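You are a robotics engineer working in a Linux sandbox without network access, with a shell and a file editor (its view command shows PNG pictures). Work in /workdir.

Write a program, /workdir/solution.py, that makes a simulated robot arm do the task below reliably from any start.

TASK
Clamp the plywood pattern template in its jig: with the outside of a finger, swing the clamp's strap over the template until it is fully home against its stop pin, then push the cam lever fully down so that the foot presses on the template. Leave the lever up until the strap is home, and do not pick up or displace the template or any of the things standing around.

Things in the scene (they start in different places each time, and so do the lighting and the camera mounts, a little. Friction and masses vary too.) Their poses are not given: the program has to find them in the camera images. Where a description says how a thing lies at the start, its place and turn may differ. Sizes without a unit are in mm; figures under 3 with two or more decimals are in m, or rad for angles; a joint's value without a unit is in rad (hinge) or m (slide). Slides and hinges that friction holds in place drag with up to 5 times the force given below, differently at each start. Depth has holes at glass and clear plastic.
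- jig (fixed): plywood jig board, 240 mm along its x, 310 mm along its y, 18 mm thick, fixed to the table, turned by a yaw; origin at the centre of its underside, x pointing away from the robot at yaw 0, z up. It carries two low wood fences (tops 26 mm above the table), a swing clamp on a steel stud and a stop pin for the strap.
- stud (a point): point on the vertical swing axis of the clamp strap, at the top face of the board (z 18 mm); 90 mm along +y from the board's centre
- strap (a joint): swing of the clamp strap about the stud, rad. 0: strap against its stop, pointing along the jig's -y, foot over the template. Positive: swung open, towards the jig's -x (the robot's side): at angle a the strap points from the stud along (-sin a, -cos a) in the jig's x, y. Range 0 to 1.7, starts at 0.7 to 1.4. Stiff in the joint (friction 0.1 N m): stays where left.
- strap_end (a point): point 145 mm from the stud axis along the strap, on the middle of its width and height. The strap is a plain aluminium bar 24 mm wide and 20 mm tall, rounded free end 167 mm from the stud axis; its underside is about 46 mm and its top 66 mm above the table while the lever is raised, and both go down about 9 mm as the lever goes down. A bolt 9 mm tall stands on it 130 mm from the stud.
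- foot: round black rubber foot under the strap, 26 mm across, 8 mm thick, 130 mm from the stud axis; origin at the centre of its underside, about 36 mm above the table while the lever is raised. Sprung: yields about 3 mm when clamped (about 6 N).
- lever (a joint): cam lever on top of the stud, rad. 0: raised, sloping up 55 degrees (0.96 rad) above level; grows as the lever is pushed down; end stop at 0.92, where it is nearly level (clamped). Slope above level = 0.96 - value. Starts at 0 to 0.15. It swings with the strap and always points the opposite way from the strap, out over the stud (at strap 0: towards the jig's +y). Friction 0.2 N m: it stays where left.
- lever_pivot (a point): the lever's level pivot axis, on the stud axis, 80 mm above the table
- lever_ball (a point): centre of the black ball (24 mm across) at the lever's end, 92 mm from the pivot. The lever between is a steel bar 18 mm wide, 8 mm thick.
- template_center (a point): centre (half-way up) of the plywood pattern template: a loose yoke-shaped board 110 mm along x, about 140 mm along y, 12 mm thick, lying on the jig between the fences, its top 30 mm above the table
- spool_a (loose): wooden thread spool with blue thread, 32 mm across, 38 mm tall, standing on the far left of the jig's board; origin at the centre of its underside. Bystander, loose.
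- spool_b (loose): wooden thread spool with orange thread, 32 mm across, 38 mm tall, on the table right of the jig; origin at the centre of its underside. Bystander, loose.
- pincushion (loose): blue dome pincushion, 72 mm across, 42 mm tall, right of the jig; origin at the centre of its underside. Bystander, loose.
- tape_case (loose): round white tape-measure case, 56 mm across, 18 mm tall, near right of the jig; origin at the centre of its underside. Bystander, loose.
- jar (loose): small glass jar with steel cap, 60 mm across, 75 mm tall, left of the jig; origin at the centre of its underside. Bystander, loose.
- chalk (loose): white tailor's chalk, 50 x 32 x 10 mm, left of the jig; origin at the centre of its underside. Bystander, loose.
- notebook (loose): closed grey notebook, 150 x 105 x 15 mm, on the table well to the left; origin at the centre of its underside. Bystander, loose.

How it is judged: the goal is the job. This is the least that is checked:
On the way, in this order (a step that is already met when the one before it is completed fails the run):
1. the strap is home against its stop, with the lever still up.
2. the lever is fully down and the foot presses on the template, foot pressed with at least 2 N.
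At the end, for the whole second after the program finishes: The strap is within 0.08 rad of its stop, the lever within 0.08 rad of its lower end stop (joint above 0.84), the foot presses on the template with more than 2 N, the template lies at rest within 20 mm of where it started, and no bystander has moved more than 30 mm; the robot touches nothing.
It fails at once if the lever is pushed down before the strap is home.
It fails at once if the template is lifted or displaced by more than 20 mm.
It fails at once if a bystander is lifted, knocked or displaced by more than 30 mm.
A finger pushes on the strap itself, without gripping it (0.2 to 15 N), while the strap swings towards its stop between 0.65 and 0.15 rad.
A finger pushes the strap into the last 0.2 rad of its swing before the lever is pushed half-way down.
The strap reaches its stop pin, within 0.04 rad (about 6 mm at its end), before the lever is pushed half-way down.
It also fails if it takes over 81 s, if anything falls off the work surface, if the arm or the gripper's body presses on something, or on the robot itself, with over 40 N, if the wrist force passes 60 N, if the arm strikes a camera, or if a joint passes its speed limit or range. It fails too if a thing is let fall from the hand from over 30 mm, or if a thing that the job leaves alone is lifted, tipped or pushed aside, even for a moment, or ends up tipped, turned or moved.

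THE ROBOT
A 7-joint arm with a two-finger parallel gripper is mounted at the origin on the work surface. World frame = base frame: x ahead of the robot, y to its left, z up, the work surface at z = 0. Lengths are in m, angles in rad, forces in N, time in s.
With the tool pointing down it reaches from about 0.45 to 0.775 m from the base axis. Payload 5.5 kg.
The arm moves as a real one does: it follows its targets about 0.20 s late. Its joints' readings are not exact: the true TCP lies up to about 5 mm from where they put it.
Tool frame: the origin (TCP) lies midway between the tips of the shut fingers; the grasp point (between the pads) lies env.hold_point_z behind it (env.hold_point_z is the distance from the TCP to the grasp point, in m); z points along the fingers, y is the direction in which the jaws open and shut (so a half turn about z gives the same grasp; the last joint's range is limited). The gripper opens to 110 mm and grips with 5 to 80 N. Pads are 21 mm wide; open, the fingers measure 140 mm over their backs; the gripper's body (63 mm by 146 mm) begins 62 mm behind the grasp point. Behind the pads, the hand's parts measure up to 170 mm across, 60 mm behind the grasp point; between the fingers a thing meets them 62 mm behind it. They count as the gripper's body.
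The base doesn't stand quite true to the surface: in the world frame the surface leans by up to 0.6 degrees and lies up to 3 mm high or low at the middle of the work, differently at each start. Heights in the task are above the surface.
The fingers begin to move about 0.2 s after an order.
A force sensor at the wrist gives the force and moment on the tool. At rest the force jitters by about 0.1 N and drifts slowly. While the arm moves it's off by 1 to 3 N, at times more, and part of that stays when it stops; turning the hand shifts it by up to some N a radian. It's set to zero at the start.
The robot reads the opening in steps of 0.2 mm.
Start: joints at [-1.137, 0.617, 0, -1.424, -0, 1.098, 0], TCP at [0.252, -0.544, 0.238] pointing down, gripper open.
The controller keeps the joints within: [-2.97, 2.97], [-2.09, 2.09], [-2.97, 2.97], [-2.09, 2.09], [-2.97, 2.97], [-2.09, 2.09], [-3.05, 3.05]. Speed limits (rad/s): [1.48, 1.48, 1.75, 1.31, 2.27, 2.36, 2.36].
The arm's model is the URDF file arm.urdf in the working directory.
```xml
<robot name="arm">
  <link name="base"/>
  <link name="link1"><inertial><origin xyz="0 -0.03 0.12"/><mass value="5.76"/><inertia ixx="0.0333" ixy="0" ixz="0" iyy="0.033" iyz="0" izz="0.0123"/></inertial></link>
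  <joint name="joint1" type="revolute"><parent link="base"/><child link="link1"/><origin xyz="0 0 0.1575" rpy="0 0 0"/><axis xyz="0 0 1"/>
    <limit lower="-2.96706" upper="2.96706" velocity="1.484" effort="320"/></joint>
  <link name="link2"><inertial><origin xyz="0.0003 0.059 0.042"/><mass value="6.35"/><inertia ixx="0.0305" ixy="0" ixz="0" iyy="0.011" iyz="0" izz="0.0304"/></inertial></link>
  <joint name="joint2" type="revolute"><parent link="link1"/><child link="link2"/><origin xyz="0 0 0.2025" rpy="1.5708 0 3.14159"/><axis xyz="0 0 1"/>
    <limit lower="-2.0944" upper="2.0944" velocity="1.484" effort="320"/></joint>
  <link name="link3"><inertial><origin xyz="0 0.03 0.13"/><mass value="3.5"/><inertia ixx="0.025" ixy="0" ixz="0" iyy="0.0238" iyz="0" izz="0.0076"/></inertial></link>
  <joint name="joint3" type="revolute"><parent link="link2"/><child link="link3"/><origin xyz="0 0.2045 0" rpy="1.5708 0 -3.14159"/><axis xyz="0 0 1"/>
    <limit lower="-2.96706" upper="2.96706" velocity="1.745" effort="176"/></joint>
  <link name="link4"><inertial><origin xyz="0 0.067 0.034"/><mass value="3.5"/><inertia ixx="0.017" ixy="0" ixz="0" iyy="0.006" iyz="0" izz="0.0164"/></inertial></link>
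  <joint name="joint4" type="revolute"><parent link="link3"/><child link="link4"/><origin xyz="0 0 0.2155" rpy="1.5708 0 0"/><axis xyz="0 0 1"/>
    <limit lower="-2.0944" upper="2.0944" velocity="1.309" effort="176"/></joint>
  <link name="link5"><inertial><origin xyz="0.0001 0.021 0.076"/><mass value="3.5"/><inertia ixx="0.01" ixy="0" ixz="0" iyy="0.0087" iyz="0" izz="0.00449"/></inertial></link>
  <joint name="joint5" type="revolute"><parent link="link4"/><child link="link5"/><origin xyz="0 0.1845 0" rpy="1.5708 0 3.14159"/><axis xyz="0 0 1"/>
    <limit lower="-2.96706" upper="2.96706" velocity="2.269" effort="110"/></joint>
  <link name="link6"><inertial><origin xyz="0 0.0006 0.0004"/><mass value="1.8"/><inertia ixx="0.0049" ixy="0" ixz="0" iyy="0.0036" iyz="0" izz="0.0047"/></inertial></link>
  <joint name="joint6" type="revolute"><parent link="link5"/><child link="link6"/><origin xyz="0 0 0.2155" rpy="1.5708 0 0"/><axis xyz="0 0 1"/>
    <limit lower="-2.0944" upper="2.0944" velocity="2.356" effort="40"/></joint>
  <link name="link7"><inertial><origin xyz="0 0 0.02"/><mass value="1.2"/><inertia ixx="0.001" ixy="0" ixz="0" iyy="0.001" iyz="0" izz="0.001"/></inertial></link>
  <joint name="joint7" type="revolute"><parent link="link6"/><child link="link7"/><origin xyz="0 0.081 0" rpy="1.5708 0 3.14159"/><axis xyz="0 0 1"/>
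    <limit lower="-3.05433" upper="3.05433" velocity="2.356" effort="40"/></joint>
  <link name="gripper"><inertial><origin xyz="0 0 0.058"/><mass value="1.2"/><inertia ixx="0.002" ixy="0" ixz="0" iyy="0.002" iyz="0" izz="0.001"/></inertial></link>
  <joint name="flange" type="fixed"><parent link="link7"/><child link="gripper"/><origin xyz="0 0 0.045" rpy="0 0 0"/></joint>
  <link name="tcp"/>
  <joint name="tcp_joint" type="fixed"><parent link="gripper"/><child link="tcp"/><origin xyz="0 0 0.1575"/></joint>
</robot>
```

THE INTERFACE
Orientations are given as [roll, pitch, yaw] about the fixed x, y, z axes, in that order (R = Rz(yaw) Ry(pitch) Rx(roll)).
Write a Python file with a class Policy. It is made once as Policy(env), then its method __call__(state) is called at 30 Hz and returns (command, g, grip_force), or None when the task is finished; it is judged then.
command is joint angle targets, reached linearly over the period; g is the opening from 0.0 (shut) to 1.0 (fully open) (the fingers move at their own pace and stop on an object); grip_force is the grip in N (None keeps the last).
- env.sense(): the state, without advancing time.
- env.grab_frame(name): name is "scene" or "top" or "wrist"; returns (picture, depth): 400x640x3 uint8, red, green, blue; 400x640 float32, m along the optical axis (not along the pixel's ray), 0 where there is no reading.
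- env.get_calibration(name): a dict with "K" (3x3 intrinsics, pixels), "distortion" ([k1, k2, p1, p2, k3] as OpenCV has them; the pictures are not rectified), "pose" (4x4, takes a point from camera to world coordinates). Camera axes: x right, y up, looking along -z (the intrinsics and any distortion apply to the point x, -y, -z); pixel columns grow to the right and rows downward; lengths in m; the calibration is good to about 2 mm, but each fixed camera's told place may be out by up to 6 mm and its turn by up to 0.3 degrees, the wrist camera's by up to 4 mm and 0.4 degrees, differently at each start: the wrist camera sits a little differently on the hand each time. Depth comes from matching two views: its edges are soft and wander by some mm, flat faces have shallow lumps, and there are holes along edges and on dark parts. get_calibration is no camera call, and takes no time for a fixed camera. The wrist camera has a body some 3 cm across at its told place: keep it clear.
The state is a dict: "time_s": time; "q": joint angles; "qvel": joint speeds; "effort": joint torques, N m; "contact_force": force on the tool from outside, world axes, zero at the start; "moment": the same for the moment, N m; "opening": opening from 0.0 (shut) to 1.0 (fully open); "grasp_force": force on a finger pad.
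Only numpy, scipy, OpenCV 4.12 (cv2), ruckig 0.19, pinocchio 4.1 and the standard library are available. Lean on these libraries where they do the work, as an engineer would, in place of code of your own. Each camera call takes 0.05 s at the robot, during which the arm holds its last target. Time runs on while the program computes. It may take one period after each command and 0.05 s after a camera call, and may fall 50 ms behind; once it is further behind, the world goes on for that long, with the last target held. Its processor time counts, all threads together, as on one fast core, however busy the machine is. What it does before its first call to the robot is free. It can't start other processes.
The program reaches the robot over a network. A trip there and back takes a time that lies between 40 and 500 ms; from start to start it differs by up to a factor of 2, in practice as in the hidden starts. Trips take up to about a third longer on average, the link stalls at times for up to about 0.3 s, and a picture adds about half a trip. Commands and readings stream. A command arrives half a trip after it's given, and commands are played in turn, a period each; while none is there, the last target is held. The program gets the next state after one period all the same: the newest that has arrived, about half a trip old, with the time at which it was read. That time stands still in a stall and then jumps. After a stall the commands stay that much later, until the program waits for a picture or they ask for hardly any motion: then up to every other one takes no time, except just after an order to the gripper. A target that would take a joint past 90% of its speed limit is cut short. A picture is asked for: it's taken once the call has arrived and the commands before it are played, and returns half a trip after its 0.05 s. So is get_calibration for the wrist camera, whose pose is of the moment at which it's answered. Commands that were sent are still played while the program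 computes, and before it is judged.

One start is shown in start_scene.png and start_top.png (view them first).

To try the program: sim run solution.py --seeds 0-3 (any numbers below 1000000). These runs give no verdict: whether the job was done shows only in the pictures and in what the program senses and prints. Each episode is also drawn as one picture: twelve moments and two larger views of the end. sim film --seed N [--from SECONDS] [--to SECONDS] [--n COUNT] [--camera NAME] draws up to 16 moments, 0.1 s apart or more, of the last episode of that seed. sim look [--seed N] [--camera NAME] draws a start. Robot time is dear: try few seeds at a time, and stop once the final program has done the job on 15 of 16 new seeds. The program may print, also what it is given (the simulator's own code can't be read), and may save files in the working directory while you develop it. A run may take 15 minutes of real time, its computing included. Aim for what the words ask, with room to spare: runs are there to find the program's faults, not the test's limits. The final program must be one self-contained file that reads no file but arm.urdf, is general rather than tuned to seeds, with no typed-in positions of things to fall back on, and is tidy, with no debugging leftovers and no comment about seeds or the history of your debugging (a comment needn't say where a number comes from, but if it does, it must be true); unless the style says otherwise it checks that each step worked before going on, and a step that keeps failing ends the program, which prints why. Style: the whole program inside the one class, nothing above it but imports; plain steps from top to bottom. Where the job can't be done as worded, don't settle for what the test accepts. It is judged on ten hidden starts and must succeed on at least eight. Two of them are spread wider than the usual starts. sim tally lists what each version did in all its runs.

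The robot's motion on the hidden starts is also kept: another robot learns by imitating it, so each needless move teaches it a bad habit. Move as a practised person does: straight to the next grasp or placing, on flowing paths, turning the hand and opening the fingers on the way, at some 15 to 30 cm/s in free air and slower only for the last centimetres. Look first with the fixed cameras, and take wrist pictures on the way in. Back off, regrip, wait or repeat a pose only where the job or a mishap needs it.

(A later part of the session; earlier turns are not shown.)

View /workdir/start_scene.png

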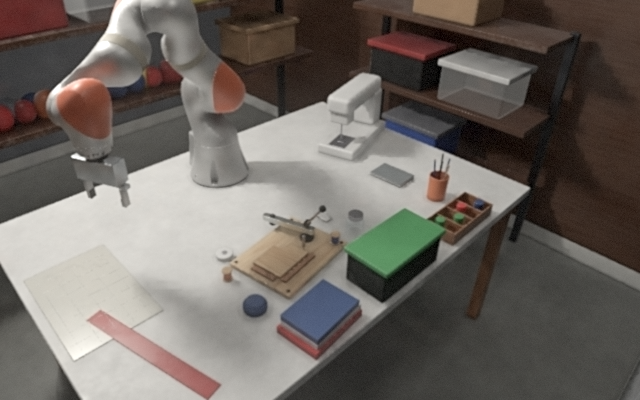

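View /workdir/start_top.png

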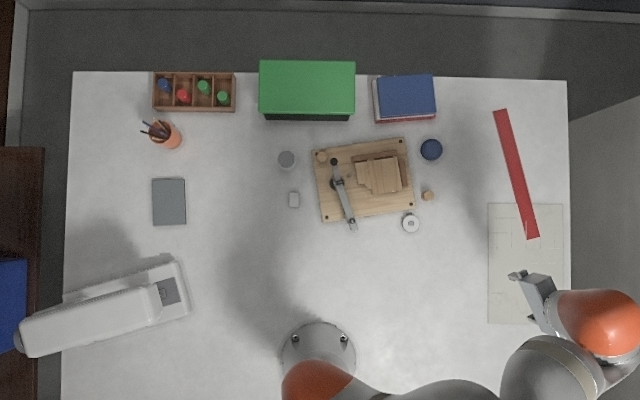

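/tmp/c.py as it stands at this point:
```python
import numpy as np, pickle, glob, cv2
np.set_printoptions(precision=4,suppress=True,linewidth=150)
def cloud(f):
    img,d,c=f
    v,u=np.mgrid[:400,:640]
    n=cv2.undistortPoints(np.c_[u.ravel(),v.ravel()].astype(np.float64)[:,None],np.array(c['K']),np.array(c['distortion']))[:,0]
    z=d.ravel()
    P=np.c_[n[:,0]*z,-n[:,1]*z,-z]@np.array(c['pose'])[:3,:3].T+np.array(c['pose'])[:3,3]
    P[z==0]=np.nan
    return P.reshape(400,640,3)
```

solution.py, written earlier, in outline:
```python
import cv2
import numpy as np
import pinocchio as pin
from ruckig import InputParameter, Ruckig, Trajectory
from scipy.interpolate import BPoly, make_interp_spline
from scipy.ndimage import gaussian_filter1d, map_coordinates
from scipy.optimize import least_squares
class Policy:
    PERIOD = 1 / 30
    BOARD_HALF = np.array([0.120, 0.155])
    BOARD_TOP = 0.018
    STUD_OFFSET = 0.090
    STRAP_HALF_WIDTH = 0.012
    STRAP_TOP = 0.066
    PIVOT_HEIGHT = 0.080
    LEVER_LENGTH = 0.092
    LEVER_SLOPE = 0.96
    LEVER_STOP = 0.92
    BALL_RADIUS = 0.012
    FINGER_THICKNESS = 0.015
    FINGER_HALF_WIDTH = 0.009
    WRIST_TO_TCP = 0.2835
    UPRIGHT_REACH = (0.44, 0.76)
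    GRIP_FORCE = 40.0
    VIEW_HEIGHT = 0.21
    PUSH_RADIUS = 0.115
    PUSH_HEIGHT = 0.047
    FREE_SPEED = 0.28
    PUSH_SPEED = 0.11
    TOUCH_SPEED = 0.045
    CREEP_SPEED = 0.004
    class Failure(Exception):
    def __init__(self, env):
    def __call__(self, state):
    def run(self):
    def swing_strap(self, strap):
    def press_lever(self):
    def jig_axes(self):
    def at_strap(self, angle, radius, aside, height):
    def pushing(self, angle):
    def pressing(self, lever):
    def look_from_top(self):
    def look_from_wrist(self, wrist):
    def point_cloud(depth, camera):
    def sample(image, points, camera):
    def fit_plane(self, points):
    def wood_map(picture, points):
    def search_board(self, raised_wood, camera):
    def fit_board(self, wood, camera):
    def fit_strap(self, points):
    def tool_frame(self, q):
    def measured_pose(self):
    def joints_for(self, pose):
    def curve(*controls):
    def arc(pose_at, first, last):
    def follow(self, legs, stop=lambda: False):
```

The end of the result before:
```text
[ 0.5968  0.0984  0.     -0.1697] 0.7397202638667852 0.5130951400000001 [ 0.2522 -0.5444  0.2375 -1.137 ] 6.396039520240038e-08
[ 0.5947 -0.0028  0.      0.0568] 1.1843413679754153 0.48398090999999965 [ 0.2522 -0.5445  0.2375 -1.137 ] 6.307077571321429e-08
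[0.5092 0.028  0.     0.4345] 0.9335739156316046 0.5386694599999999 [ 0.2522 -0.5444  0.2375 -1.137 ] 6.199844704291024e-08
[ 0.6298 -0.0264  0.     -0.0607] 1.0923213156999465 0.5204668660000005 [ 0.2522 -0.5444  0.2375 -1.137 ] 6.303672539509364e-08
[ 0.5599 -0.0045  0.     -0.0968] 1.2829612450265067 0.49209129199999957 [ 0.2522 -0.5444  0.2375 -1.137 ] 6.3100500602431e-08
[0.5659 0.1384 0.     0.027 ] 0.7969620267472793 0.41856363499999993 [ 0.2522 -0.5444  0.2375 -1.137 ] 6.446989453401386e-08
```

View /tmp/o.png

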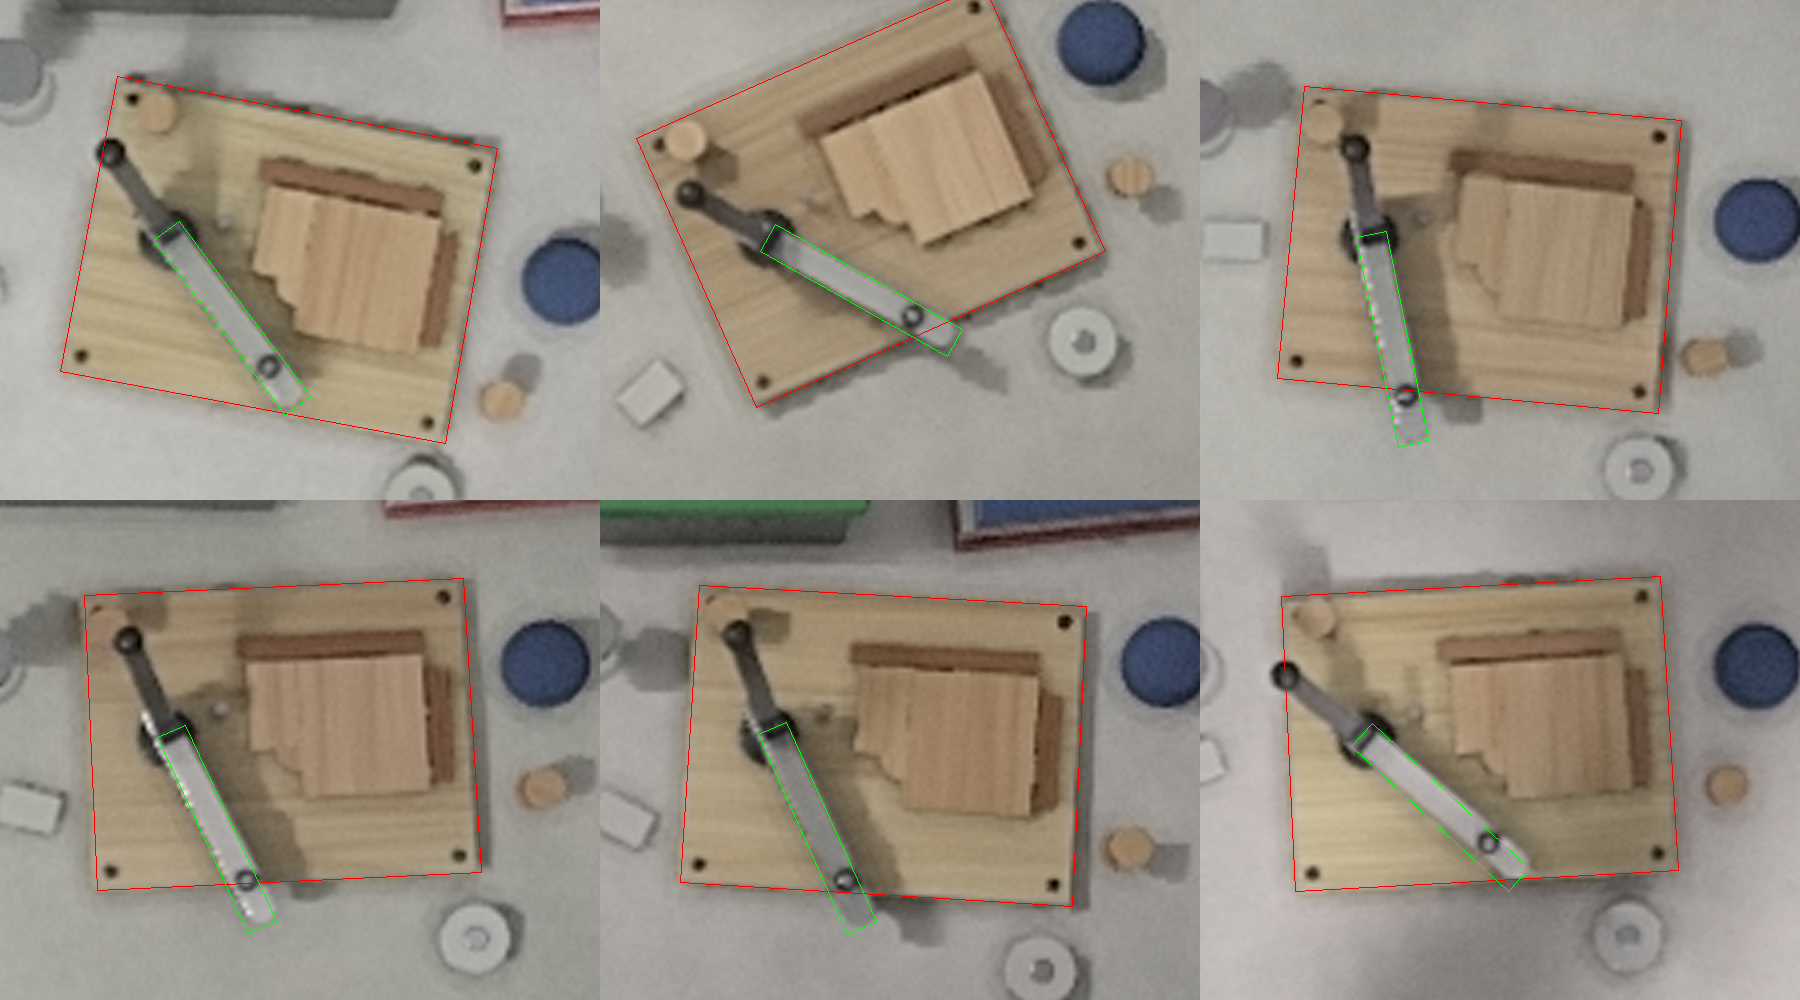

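```bash
cd /workdir; cat solution.py wrap.txt > dev.py; time sim run dev.py --seeds 0-0
```

```text
seed 0: ran (20.39 s, 0.17 s of it while the program computed)
  peaks (forces smoothed over 0.04 s; joint_speed as a share of its limit): {'wrist_N': 25.76, 'joint_speed': 0.45}
  printed:
    data/r20853343.pkl
seed 0 drawn, picture: /workdir/pics/film_7_0.png
1 run

real	0m44.766s
user	0m0.062s
sys	0m0.024s
```

View /workdir/pics/film_7_0.png

```bash
cd /workdir; cat > /tmp/l.py <<'E'
import sys; sys.path.insert(0,'/tmp'); sys.path.insert(0,'/workdir')
from c import *
from solution import Policy
import pinocchio as pin
class E:
    def __init__(s,st): s.st=st
    def sense(s): return s.st
L=pickle.load(open(sys.argv[1],'rb')); p=Policy(E(L['rows'][0][0]))
step=int(sys.argv[2]) if len(sys.argv)>2 else 3
lo,hi=(int(sys.argv[3]),int(sys.argv[4])) if len(sys.argv)>3 else (0,9999)
print([(f[0],f[2]['time_s'],f[3]) for f in L['frames']], L['rows'][0][3], L['rows'][-1][3])
p.jig=L['rows'][-1][3]; R=p.jig_axes()
for i,(s,c,pose,j) in enumerate(L['rows']):
    if i%step or not lo<=i<=hi: continue
    m=(p.tool_frame(s['q'])[:3,3]-p.jig[:3])@R*1000; cm=(pose[:3]-p.jig[:3])@R*1000
    print(i,'%.2f'%s['time_s'],cm.round(1),m.round(1),(s['contact_force']@R).round(1),'%.2f'%s['opening'])
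cv2.imwrite('/tmp/o.png',np.vstack([np.hstack([f[1][0][...,::-1],cv2.applyColorMap(np.clip(f[1][1]/(.45 if f[0]=='wrist' else 2)*255,0,255).astype(np.uint8),cv2.COLORMAP_TURBO)]) for f in L['frames'][1:]]))
E
python3 /tmp/l.py data/r20853343.pkl 3 60 999
```

View /tmp/o.png

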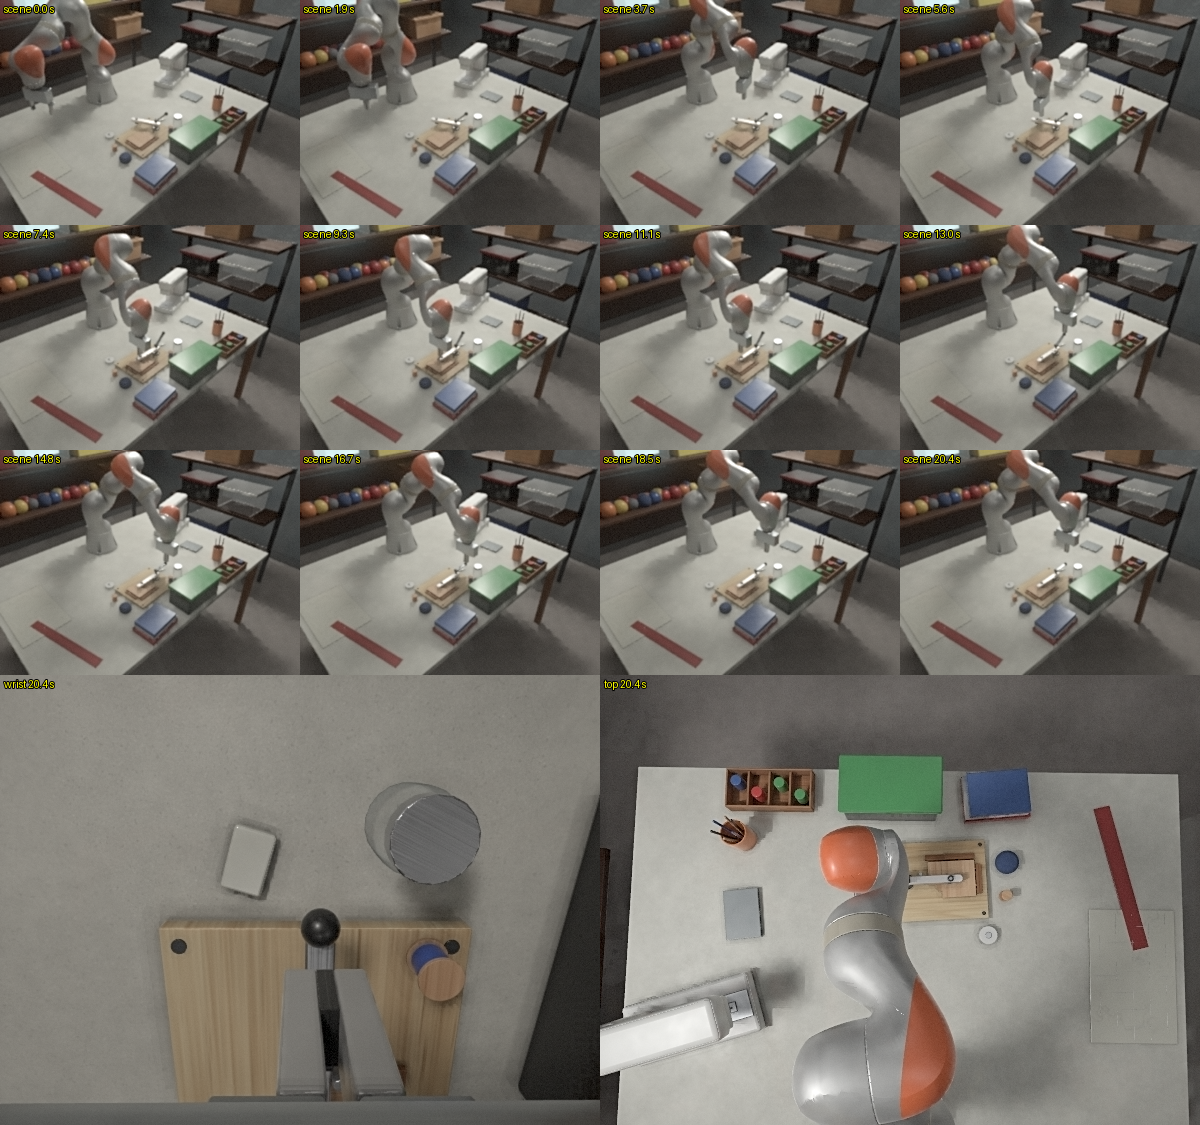

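```text
[('top', 0.2667, 0), ('wrist', 4.075, 89), ('wrist', 18.5583, 508), ('scene', 18.9667, 508)] [ 0.5947 -0.0028  0.      0.0568] [0.5946 0.0003 0.0062 0.0506]
60 2.69 [-135.7  -92.5  208.3] [-202.8 -219.5  215.1] [-2.9 -0.5 -0.3] 0.00
63 2.79 [-122.4  -67.9  207. ] [-189.6 -194.9  213.8] [-2.3 -0.5 -0.9] 0.00
66 2.88 [-110.   -44.7  205.8] [-177.5 -172.4  212.6] [-2.8 -1.8  0.1] 0.00
69 3.01 [-100.2  -26.7  204.8] [-160.9 -141.7  210.9] [-4.3 -2.3  0.2] 0.00
72 3.11 [-93.8 -14.8 204.2] [-147.7 -117.1  209.6] [-2.3 -0.4 -0.2] 0.00
75 3.20 [-90.7  -9.  203.9] [-135.6  -94.6  208.4] [-3.5 -1.9 -0.1] 0.00
78 3.31 [-90.1  -7.9 203.8] [-121.6  -68.5  207.1] [-2.2 -1.9 -0.2] 0.00
81 3.41 [-90.1  -7.9 203.8] [-110.2  -47.   205.9] [-3.4 -1.   0.3] 0.00
84 3.50 [-90.1  -7.9 203.8] [-101.9  -31.1  205.1] [-2.2 -0.3 -0.8] 0.00
87 3.61 [-90.1  -7.9 203.8] [-95.3 -18.3 204.4] [-2.8 -0.4 -1.1] 0.00
90 4.20 [-90.2  -7.9 203.6] [-90.1  -8.  203.8] [-3.5 -2.   0. ] 0.00
93 4.30 [-91.8  -7.7 200.4] [-90.1  -7.9 203.8] [-3.5 -2.   0. ] 0.00
96 4.39 [-95.8  -7.2 190.9] [-90.1  -7.9 203.8] [-3.4 -2.  -0. ] 0.00
99 4.50 [-101.3   -6.5  175.1] [-90.1  -7.9 203.8] [-3.4 -2.  -0. ] 0.00
102 4.59 [-106.5   -5.9  155.9] [-90.2  -7.9 203.7] [-3.3 -2.   0.1] 0.00
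105 4.70 [-110.4   -5.5  136.3] [-90.9  -7.8 202.1] [-3.1 -2.3  1. ] 0.00
108 4.79 [-113.4   -5.3  116.6] [-92.9  -7.6 197.3] [-3.1 -2.2  1.2] 0.00
111 4.88 [-115.6   -5.4   96.7] [-95.9  -7.2 189.2] [-3.2 -2.5  0.9] 0.00
114 4.98 [-117.    -6.1   76.8] [-100.7   -6.6  174.1] [-2.6 -2.   1.4] 0.00
117 5.09 [-117.5   -8.2   59.4] [-105.5   -6.   155.5] [-3.9 -1.7 -0.4] 0.00
120 5.20 [-117.2  -12.6   49.3] [-109.5   -5.6  135.1] [-3.4 -2.6 -0.4] 0.00
123 5.28 [-116.7  -17.8   47. ] [-112.    -5.5  118.9] [-3.1 -2.2 -0.1] 0.00
126 5.39 [-116.   -22.2   47. ] [-114.5   -5.7   97.6] [-3.8 -1.  -0.6] 0.00
129 5.50 [-115.1  -26.6   47. ] [-116.    -6.8   77.2] [-4.  -1.8 -0.6] 0.00
132 5.59 [-113.9  -31.3   47. ] [-116.8   -9.1   63.2] [-4.  -0.9 -1. ] 0.00
135 5.70 [-111.6  -38.8   47. ] [-116.9  -13.5   53.4] [-3.4 -2.  -0.6] 0.00
138 5.79 [-107.5  -48.9   47. ] [-116.6  -17.5   49.6] [-3.3 -2.5 -0.2] 0.00
141 5.86 [-102.5  -58.7   47. ] [-116.2  -20.5   48.4] [-3.4 -2.3 -0.3] 0.00
144 5.98 [-96.6 -67.9  47. ] [-115.1  -26.1   47.4] [-3.2 -1.7  0.3] 0.00
147 6.09 [-89.9 -76.6  47. ] [-113.7  -31.8   47.1] [-6.9  1.1  1.6] 0.00
150 6.20 [-82.4 -84.7  47. ] [-110.9  -40.2   47. ] [-8.2 -0.5  1.4] 0.00
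153 6.30 [-74.2 -92.   47. ] [-107.1  -49.3   46.9] [-9.1 -2.1  0.5] 0.00
156 6.38 [-65.3 -98.4  47. ] [-103.   -57.1   46.9] [-8.5 -2.2  0.1] 0.00
159 6.50 [ -55.8 -104.1   47. ] [-96.3 -67.7  46.8] [-9.4 -3.  -0.4] 0.00
162 6.58 [ -45.9 -108.8   47. ] [-91.3 -74.2  46.8] [-9.1 -3.7 -0.1] 0.00
165 6.70 [ -36.9 -112.2   47. ] [-82.1 -84.3  46.8] [-7.2 -4.5  0.5] 0.00
168 6.80 [ -32.6 -113.5   47. ] [-73.9 -91.6  46.8] [-8.4 -5.4 -0.4] 0.00
171 6.88 [ -31.9 -113.7   47. ] [-67.3 -96.6  46.8] [-7.5 -5.8  0.7] 0.00
174 6.99 [ -31.5 -113.9   47. ] [ -56.4 -103.3   46.8] [-7.3 -6.6  0.3] 0.00
177 7.09 [ -31.1 -114.    47. ] [ -47.  -108.    46.8] [-7.  -7.   0.5] 0.00
180 7.20 [ -30.7 -114.1   47. ] [ -38.9 -111.4   46.9] [-5.9 -7.1 -0.2] 0.00
183 7.30 [ -30.3 -114.2   47. ] [ -35.  -112.8   46.9] [-5.6 -6.4 -0.5] 0.00
186 7.38 [ -29.9 -114.3   47. ] [ -33.4 -113.4   46.9] [-5.5 -5.9 -0.5] 0.00
189 7.49 [ -29.6 -114.4   47. ] [ -32.2 -113.8   46.9] [-5.8 -5.7 -0.3] 0.00
192 7.58 [ -29.2 -114.5   47. ] [ -31.6 -113.9   46.9] [-5.6 -5.7 -0.6] 0.00
195 7.69 [ -28.8 -114.6   47. ] [ -31.1 -114.1   46.9] [-5.8 -5.6 -0.5] 0.00
198 7.80 [ -28.4 -114.7   47. ] [ -30.7 -114.2   46.9] [-5.6 -5.6 -0.6] 0.00
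201 7.88 [ -28.  -114.8   47. ] [ -30.4 -114.3   46.9] [-5.7 -5.7 -0.5] 0.00
204 8.00 [ -27.6 -114.9   47. ] [ -29.9 -114.4   46.9] [-5.9 -6.  -0.5] 0.00
207 8.10 [ -27.2 -114.9   47. ] [ -29.5 -114.6   46.9] [-5.7 -5.9 -0.3] 0.00
210 8.17 [ -26.8 -115.    47. ] [ -29.2 -114.6   46.9] [-5.9 -6.1 -0.5] 0.00
213 8.29 [ -26.5 -115.1   47. ] [ -28.8 -114.7   46.9] [-5.7 -6.2 -0.5] 0.00
216 8.40 [ -26.1 -115.2   47. ] [ -28.3 -114.9   46.9] [-5.9 -6.4 -0.4] 0.00
219 8.49 [ -25.7 -115.3   47. ] [ -28.  -114.9   46.9] [-5.8 -6.3 -0.3] 0.00
222 8.57 [ -25.3 -115.4   47. ] [ -27.7 -115.    46.9] [-5.8 -6.4 -0.6] 0.00
225 8.69 [ -24.9 -115.5   47. ] [ -27.2 -115.1   46.9] [-5.9 -6.4 -0.5] 0.00
228 8.78 [ -24.5 -115.6   47. ] [ -26.9 -115.2   46.9] [-5.4 -6.4 -0.5] 0.00
231 8.89 [ -24.1 -115.6   47. ] [ -26.4 -115.3   46.9] [-5.8 -6.4 -0.5] 0.00
234 8.99 [ -23.7 -115.7   47. ] [ -26.  -115.4   46.9] [-5.8 -6.5 -0.3] 0.00
237 9.09 [ -23.3 -115.8   47. ] [ -25.6 -115.5   46.9] [-6.  -6.5 -0.4] 0.00
240 9.18 [ -22.9 -115.9   47. ] [ -25.3 -115.6   46.9] [-5.7 -6.4 -0.4] 0.00
243 9.29 [ -22.5 -116.    47. ] [ -24.9 -115.6   46.9] [-5.6 -6.4 -0.5] 0.00
246 9.38 [ -22.1 -116.    47. ] [ -24.5 -115.7   46.9] [-5.6 -6.3 -0.4] 0.00
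249 9.45 [ -22.  -116.1   47. ] [ -24.3 -115.8   46.9] [-6.8 -6.4 -0.2] 0.00
252 9.60 [ -22.  -116.1   47. ] [ -23.9 -115.9   46.8] [-9.5 -6.6  0.7] 0.00
255 9.68 [ -22.  -116.1   47. ] [ -23.8 -116.    46.8] [-11.1  -6.8   1.1] 0.00
258 9.79 [ -22.  -116.1   47. ] [ -23.5 -116.1   46.7] [-13.3  -6.7   1.6] 0.00
261 9.90 [ -22.  -116.1   47. ] [ -23.3 -116.1   46.7] [-14.9  -6.7   2.1] 0.00
264 9.98 [ -22.  -116.1   47. ] [ -23.3 -116.2   46.7] [-15.5  -6.7   2.4] 0.00
267 10.09 [ -22.  -116.1   47. ] [ -23.2 -116.2   46.7] [-15.8  -6.8   2.6] 0.00
270 10.20 [ -22.  -116.1   47. ] [ -23.2 -116.2   46.7] [-15.9  -6.8   2.6] 0.00
273 10.29 [ -22.  -116.1   47. ] [ -23.2 -116.2   46.7] [-15.9  -6.9   2.6] 0.00
276 10.40 [ -22.8 -115.9   47.1] [ -23.2 -116.2   46.7] [-16.   -6.8   2.6] 0.00
279 10.50 [ -26.4 -114.7   51.1] [ -23.2 -116.2   46.7] [-15.9  -6.7   2.7] 0.00
282 10.60 [ -29.6 -112.4   63.1] [ -23.2 -116.2   46.7] [-15.8  -6.7   2.8] 0.00
285 10.68 [ -31.2 -107.6   82. ] [ -23.2 -116.2   46.7] [-15.9  -6.7   2.7] 0.00
288 10.80 [-30.4 -98.5 106. ] [ -23.6 -116.    46.9] [-12.2  -7.    0.3] 0.00
291 10.88 [-27.3 -84.8 130.1] [ -24.7 -115.4   48.4] [-3.  -5.4 -1.7] 0.00
294 11.00 [-22.3 -66.8 151. ] [ -27.3 -113.7   56.6] [-2.3 -5.5 -1.9] 0.00
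297 11.09 [-16.1 -44.9 167.1] [ -29.3 -110.8   68.9] [-2.6 -6.6 -1.7] 0.00
300 11.19 [ -9.4 -19.9 177.2] [ -29.8 -104.8   87.8] [-3.7 -5.3 -1.3] 0.00
303 11.28 [ -3.9   3.9 180.2] [-28.6 -95.8 108. ] [-3.5 -5.9  0.2] 0.00
306 11.39 [ -0.9  21.7 178.3] [-24.9 -80.7 131.7] [-3.  -6.2  0.4] 0.00
309 11.49 [  0.1  32.4 175. ] [-20.1 -63.1 150.4] [-2.9 -5.4 -0.7] 0.00
312 11.60 [  0.2  37.6 172.6] [-13.9 -40.2 165.7] [-2.8 -5.5  1.4] 0.00
315 11.69 [  0.1  42.  170.3] [ -8.6 -19.1 173.6] [-2.3 -5.5  2.2] 0.00
318 11.78 [ -0.   47.2 167.4] [ -4.5   0.3 176.9] [-1.7 -4.7  1.2] 0.00
321 11.88 [ -0.1  52.3 164.1] [ -2.   15.6 176.9] [-2.5 -4.3  0.3] 0.00
324 12.00 [ -0.2  57.2 160.6] [ -0.4  29.4 174.6] [-2.  -4.6 -0.3] 0.00
327 12.08 [ -0.4  61.8 156.9] [ -0.1  35.3 172.9] [-2.  -4.6 -0. ] 0.00
330 12.18 [ -0.5  66.3 152.9] [  0.   41.  170.4] [-2.1 -4.9  0.3] 0.00
333 12.29 [ -0.6  70.6 148.6] [  0.   46.8 167.3] [-2.3 -4.8 -0.1] 0.00
336 12.39 [ -0.7  74.6 144.1] [ -0.1  51.9 164.1] [-2.6 -4.7 -0.2] 0.00
339 12.50 [ -0.8  78.3 139.5] [ -0.2  57.2 160.4] [-2.3 -4.5  0.1] 0.00
342 12.58 [ -1.   81.8 134.6] [ -0.3  61.1 157.3] [-2.2 -4.7  0.1] 0.00
345 12.70 [ -1.1  85.  129.5] [ -0.4  66.3 152.7] [-2.4 -4.9  3.2] 0.00
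348 12.79 [ -1.2  87.9 124.2] [ -0.4  70.3 148.9] [-2.3 -3.   4.1] 0.00
351 12.90 [ -1.3  90.4 118.8] [ -0.5  74.7 144.1] [-1.9 -1.6  5.2] 0.00
354 12.99 [ -1.5  92.7 113.3] [ -0.5  78.3 139.9] [-1.5 -0.7  6.1] 0.00
357 13.09 [ -1.6  94.6 107.6] [ -0.7  81.8 135. ] [-1.3 -1.6  4.4] 0.00
360 13.19 [ -1.7  96.  102.7] [ -0.8  84.9 129.9] [-1.4 -2.   4. ] 0.00
363 13.30 [ -1.7  96.3 101.2] [ -1.   88.  124.2] [-1.2 -2.7  3. ] 0.00
366 13.38 [ -1.7  96.4 100.8] [ -1.1  90.1 119.7] [-1.4 -2.7  3. ] 0.00
369 13.50 [ -1.7  96.5 100.4] [ -1.3  92.8 113.2] [-1.6 -2.4  2.9] 0.00
372 13.60 [ -1.7  96.6 100.1] [ -1.4  94.6 107.9] [-1.5 -2.8  2.1] 0.00
375 13.68 [-1.8 96.7 99.7] [ -1.5  95.5 104.6] [-1.  -3.1  2.3] 0.00
378 13.76 [-1.8 96.8 99.3] [ -1.5  96.1 102.9] [-1.  -3.1  2.4] 0.00
381 13.89 [-1.8 96.8 98.9] [ -1.5  96.5 101.4] [-1.  -3.   2.5] 0.00
384 13.99 [-1.8 96.9 98.5] [ -1.6  96.6 100.7] [-1.4 -3.2  2.9] 0.00
387 14.09 [-1.8 97.  98.1] [ -1.6  96.7 100.3] [-1.3 -3.1  2.7] 0.00
390 14.20 [-1.8 97.1 97.7] [-1.6 96.8 99.8] [-1.1 -3.   2.7] 0.00
393 14.29 [-1.8 97.2 97.3] [-1.6 96.9 99.4] [-1.3 -3.2  2.7] 0.00
396 14.39 [-1.8 97.2 96.9] [-1.6 97.  99. ] [-1.3 -3.2  2.7] 0.00
399 14.49 [-1.8 97.3 96.5] [-1.6 97.1 98.6] [-1.2 -3.1  2.7] 0.00
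402 14.60 [-1.8 97.4 96.1] [-1.6 97.2 98.2] [-1.4 -3.2  2.7] 0.00
405 14.70 [-1.8 97.4 95.7] [-1.6 97.2 97.8] [-1.2 -3.2  2.6] 0.00
408 14.79 [-1.8 97.5 95.3] [-1.6 97.3 97.5] [-1.3 -3.1  2.7] 0.00
411 14.90 [-1.9 97.6 94.9] [-1.6 97.4 97. ] [-1.5 -3.3  2.6] 0.00
414 14.97 [-1.9 97.6 94.5] [-1.6 97.4 96.8] [-1.4 -3.2  2.7] 0.00
417 15.08 [-1.9 97.7 94.2] [-1.7 97.5 96.3] [-1.4 -2.9  2.7] 0.00
420 15.19 [-1.9 97.8 93.8] [-1.7 97.6 95.9] [-1.4 -3.1  2.7] 0.00
423 15.29 [-1.9 97.8 93.4] [-1.7 97.7 95.5] [-1.4 -3.   2.6] 0.00
426 15.38 [-1.9 97.9 93. ] [-1.7 97.7 95.2] [-1.3 -3.2  2.8] 0.00
429 15.50 [-1.9 97.9 92.6] [-1.7 97.8 94.7] [-1.4 -3.3  2.7] 0.00
432 15.60 [-1.9 98.  92.2] [-1.7 97.9 94.3] [-1.3 -3.3  2.7] 0.00
435 15.70 [-1.9 98.  91.8] [-1.7 97.9 93.9] [-1.3 -3.   2.8] 0.00
438 15.79 [-1.9 98.1 91.4] [-1.7 98.  93.5] [-1.2 -3.1  2.5] 0.00
441 15.88 [-1.9 98.1 91. ] [-1.7 98.  93.2] [-1.3 -3.1  2.7] 0.00
444 15.99 [-2.  98.2 90.6] [-1.7 98.1 92.7] [-1.6 -2.7  4.4] 0.00
447 16.09 [-2.  98.2 90.2] [-1.7 98.2 92.4] [-1.9 -2.5  7.8] 0.00
450 16.18 [-2.  98.2 90.2] [-1.6 98.3 92.2] [-2.5 -2.3 10.6] 0.00
453 16.27 [-2.  98.2 90.2] [-1.6 98.3 91.9] [-3.1 -2.2 14.1] 0.00
456 16.39 [-2.  98.2 90.2] [-1.5 98.4 91.6] [-4.  -1.9 18.4] 0.00
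459 16.48 [-2.  98.2 90.2] [-1.5 98.5 91.3] [-4.4 -1.6 21.5] 0.00
462 16.59 [-2.  98.2 90.2] [-1.4 98.6 91.1] [-5.  -1.5 24. ] 0.00
465 16.69 [-2.  98.2 90.2] [-1.4 98.6 91.1] [-5.2 -1.3 24.9] 0.00
468 16.79 [-2.  98.2 90.2] [-1.4 98.6 91. ] [-5.3 -1.5 25.2] 0.00
471 16.88 [-2.  98.2 90.2] [-1.4 98.6 91. ] [-5.3 -1.3 25.3] 0.00
474 16.98 [-2.  98.2 90.2] [-1.4 98.6 91. ] [-5.2 -1.4 25.5] 0.00
477 17.10 [-2.  98.2 92.1] [-1.4 98.6 91. ] [-5.2 -1.3 25.5] 0.00
480 17.20 [ -2.   98.2 100.1] [-1.4 98.6 91. ] [-5.3 -1.5 25.5] 0.00
483 17.30 [ -2.   98.2 114.8] [-1.4 98.6 91. ] [-5.4 -1.5 25.4] 0.00
486 17.39 [ -2.   98.2 133.6] [-1.4 98.6 91.1] [-5.2 -1.7 24.3] 0.00
489 17.50 [ -2.   98.2 151.5] [-1.6 98.4 92. ] [-3.  -4.6 10. ] 0.00
492 17.60 [ -2.   98.2 163.9] [-2.  98.2 96.1] [-2.5 -4.7 -2.1] 0.00
495 17.70 [ -2.   98.2 169.4] [ -2.   98.2 106. ] [-3.1 -4.9 -1.3] 0.00
498 17.79 [ -2.   98.2 170.2] [ -1.9  98.2 119.4] [-2.3 -5.4 -0.3] 0.00
501 17.90 [ -2.   98.2 170.2] [ -1.7  98.2 137.3] [-2.  -4.3  0.2] 0.00
504 18.00 [ -2.   98.2 170.2] [ -1.7  98.3 151.6] [-2.8 -4.4  0.8] 0.00
507 18.10 [ -2.   98.2 170.2] [ -1.7  98.3 161.7] [-2.7 -5.1  1.2] 0.00
```

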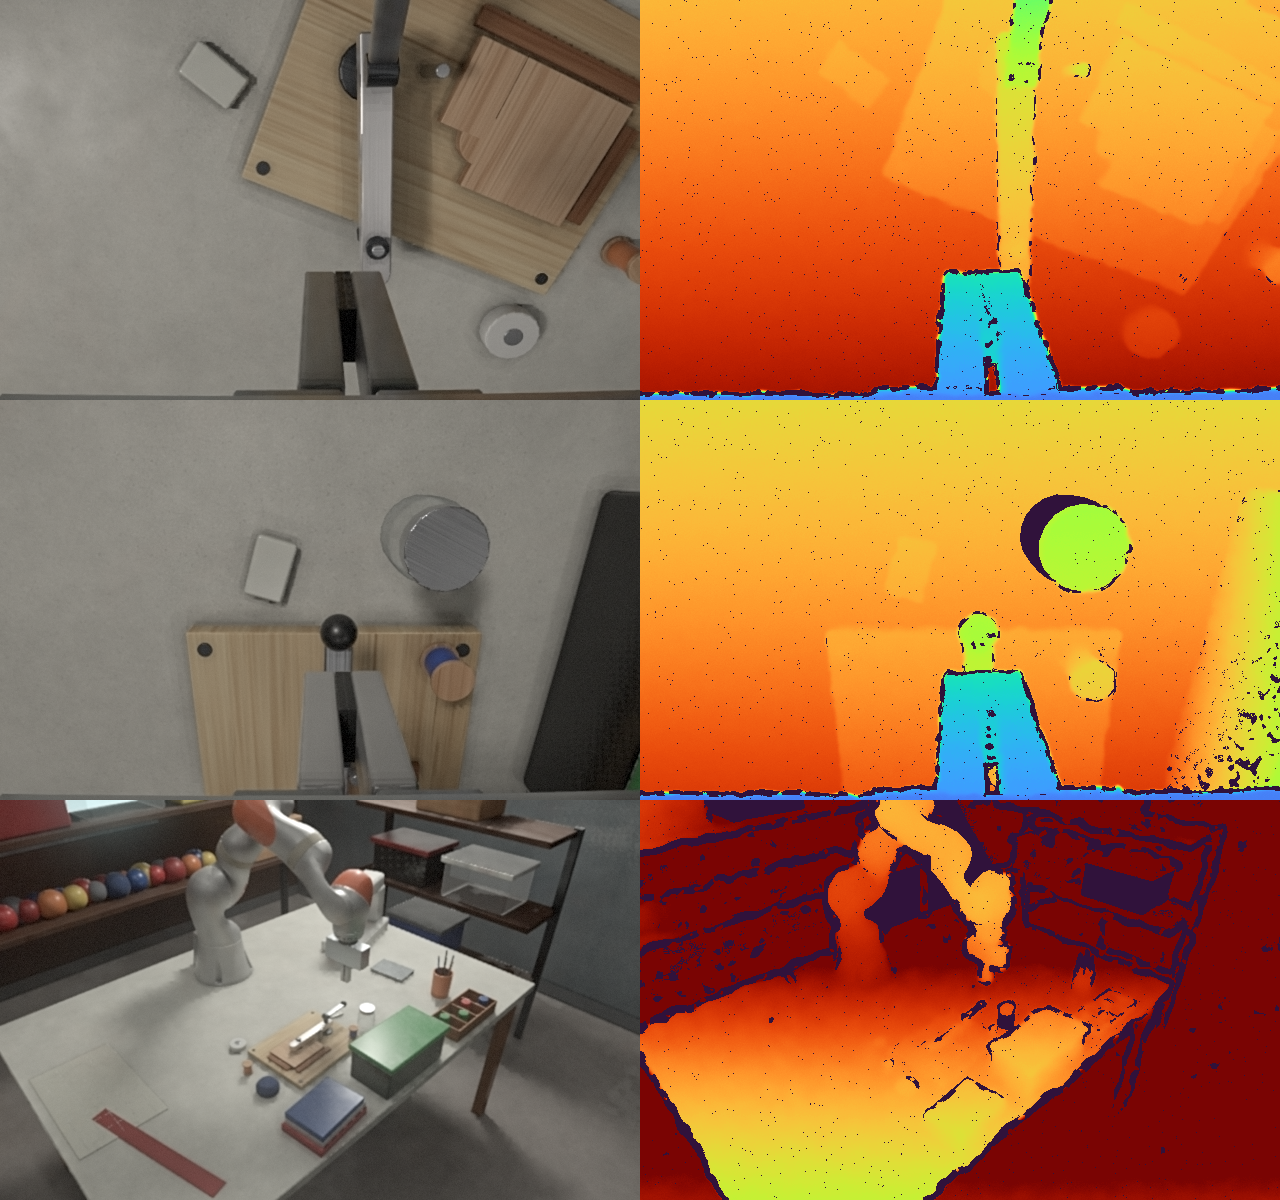

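```bash
cd /workdir; cat > /tmp/f.py <<'E'
import sys; sys.path.insert(0,'/tmp'); sys.path.insert(0,'/workdir')
from c import *
from solution import Policy
class E:
    def __init__(s,st): s.st=st
    def sense(s): return s.st
def ana(W,shut):
    x,y,z=np.moveaxis(W,-1,0)
    m=(abs(x+.009)<.012)&(z>-.04)&(z<.012)&(abs(y)<.09)
    if not shut: m&=y>0
    f=m&(z<-.01)
    y0=np.percentile(y[f],[2,98])
    mid=f&(y>y0[0]+.004)&(y<y0[1]-.003) if shut else f&(y>y0[1]-.009)&(y<y0[1]-.003)
    x0=np.median(x[mid])
    face=m&(abs(x-x0)<.0025)
    print('x0 %.1f'%(x0*1e3),'y',(y0*1e3).round(1),'z',(np.percentile(z[face],[90,97,99,99.9])*1e3).round(1), 'xfit',np.polyfit(z[mid],x[mid],1))
for f in sorted(glob.glob('data/p*')):
    d=pickle.load(open(f,'rb')); p=Policy(E(d['state'])); T=p.tool_frame(d['state']['q'])
    ana((cloud(d['wrist'])-T[:3,3])@T[:3,:3],False)
for f in sorted(glob.glob('data/r*')):
    L=pickle.load(open(f,'rb')); c=dict(L['cal']['wrist']); c['pose']=np.linalg.inv(T)@c['pose']
    for fr in L['frames']:
        if fr[0]=='wrist': ana(cloud(fr[1]+(c,)),True)
fr=L['frames'][1]
a=fr[1][0][250:,270:440,::-1]; b=cv2.applyColorMap(np.clip((fr[1][1][250:,270:440]-.08)/.12*255,0,255).astype(np.uint8),cv2.COLORMAP_TURBO)
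cv2.imwrite('/tmp/o.png',cv2.resize(np.hstack([a,cv2.addWeighted(a,.7,b,.5,0)]),None,fx=5,fy=5,interpolation=cv2.INTER_NEAREST))
E
python3 /tmp/f.py
```

View /tmp/o.png

```text
x0 -8.9 y [59.  75.4] z [-9.7 -6.3 -3.2 -0.7] xfit [ 0.0002 -0.0089]
x0 -8.1 y [55.5 71.6] z [-9.9 -6.4 -4.5 -1. ] xfit [-0.003  -0.0082]
x0 -10.2 y [56.6 72.8] z [-10.6  -7.1  -4.8  -2.7] xfit [ 0.     -0.0102]
x0 -7.3 y [55.8 72.3] z [-8.8 -4.6 -1.7  1.5] xfit [-0.0174 -0.0078]
x0 -12.7 y [55.8 72.7] z [-8.2 -4.3 -2.   0.4] xfit [-0.0141 -0.013 ]
x0 -10.6 y [56.9 73.1] z [-6.8 -2.7 -0.4  3.5] xfit [-0.0015 -0.0107]
x0 -7.8 y [-12.9  14.4] z [-10.2  -6.6  -3.8  -1.6] xfit [-0.062  -0.0086]
x0 -7.7 y [-12.8  14.7] z [-10.1  -6.4  -4.   -1.3] xfit [-0.0667 -0.0086]
```

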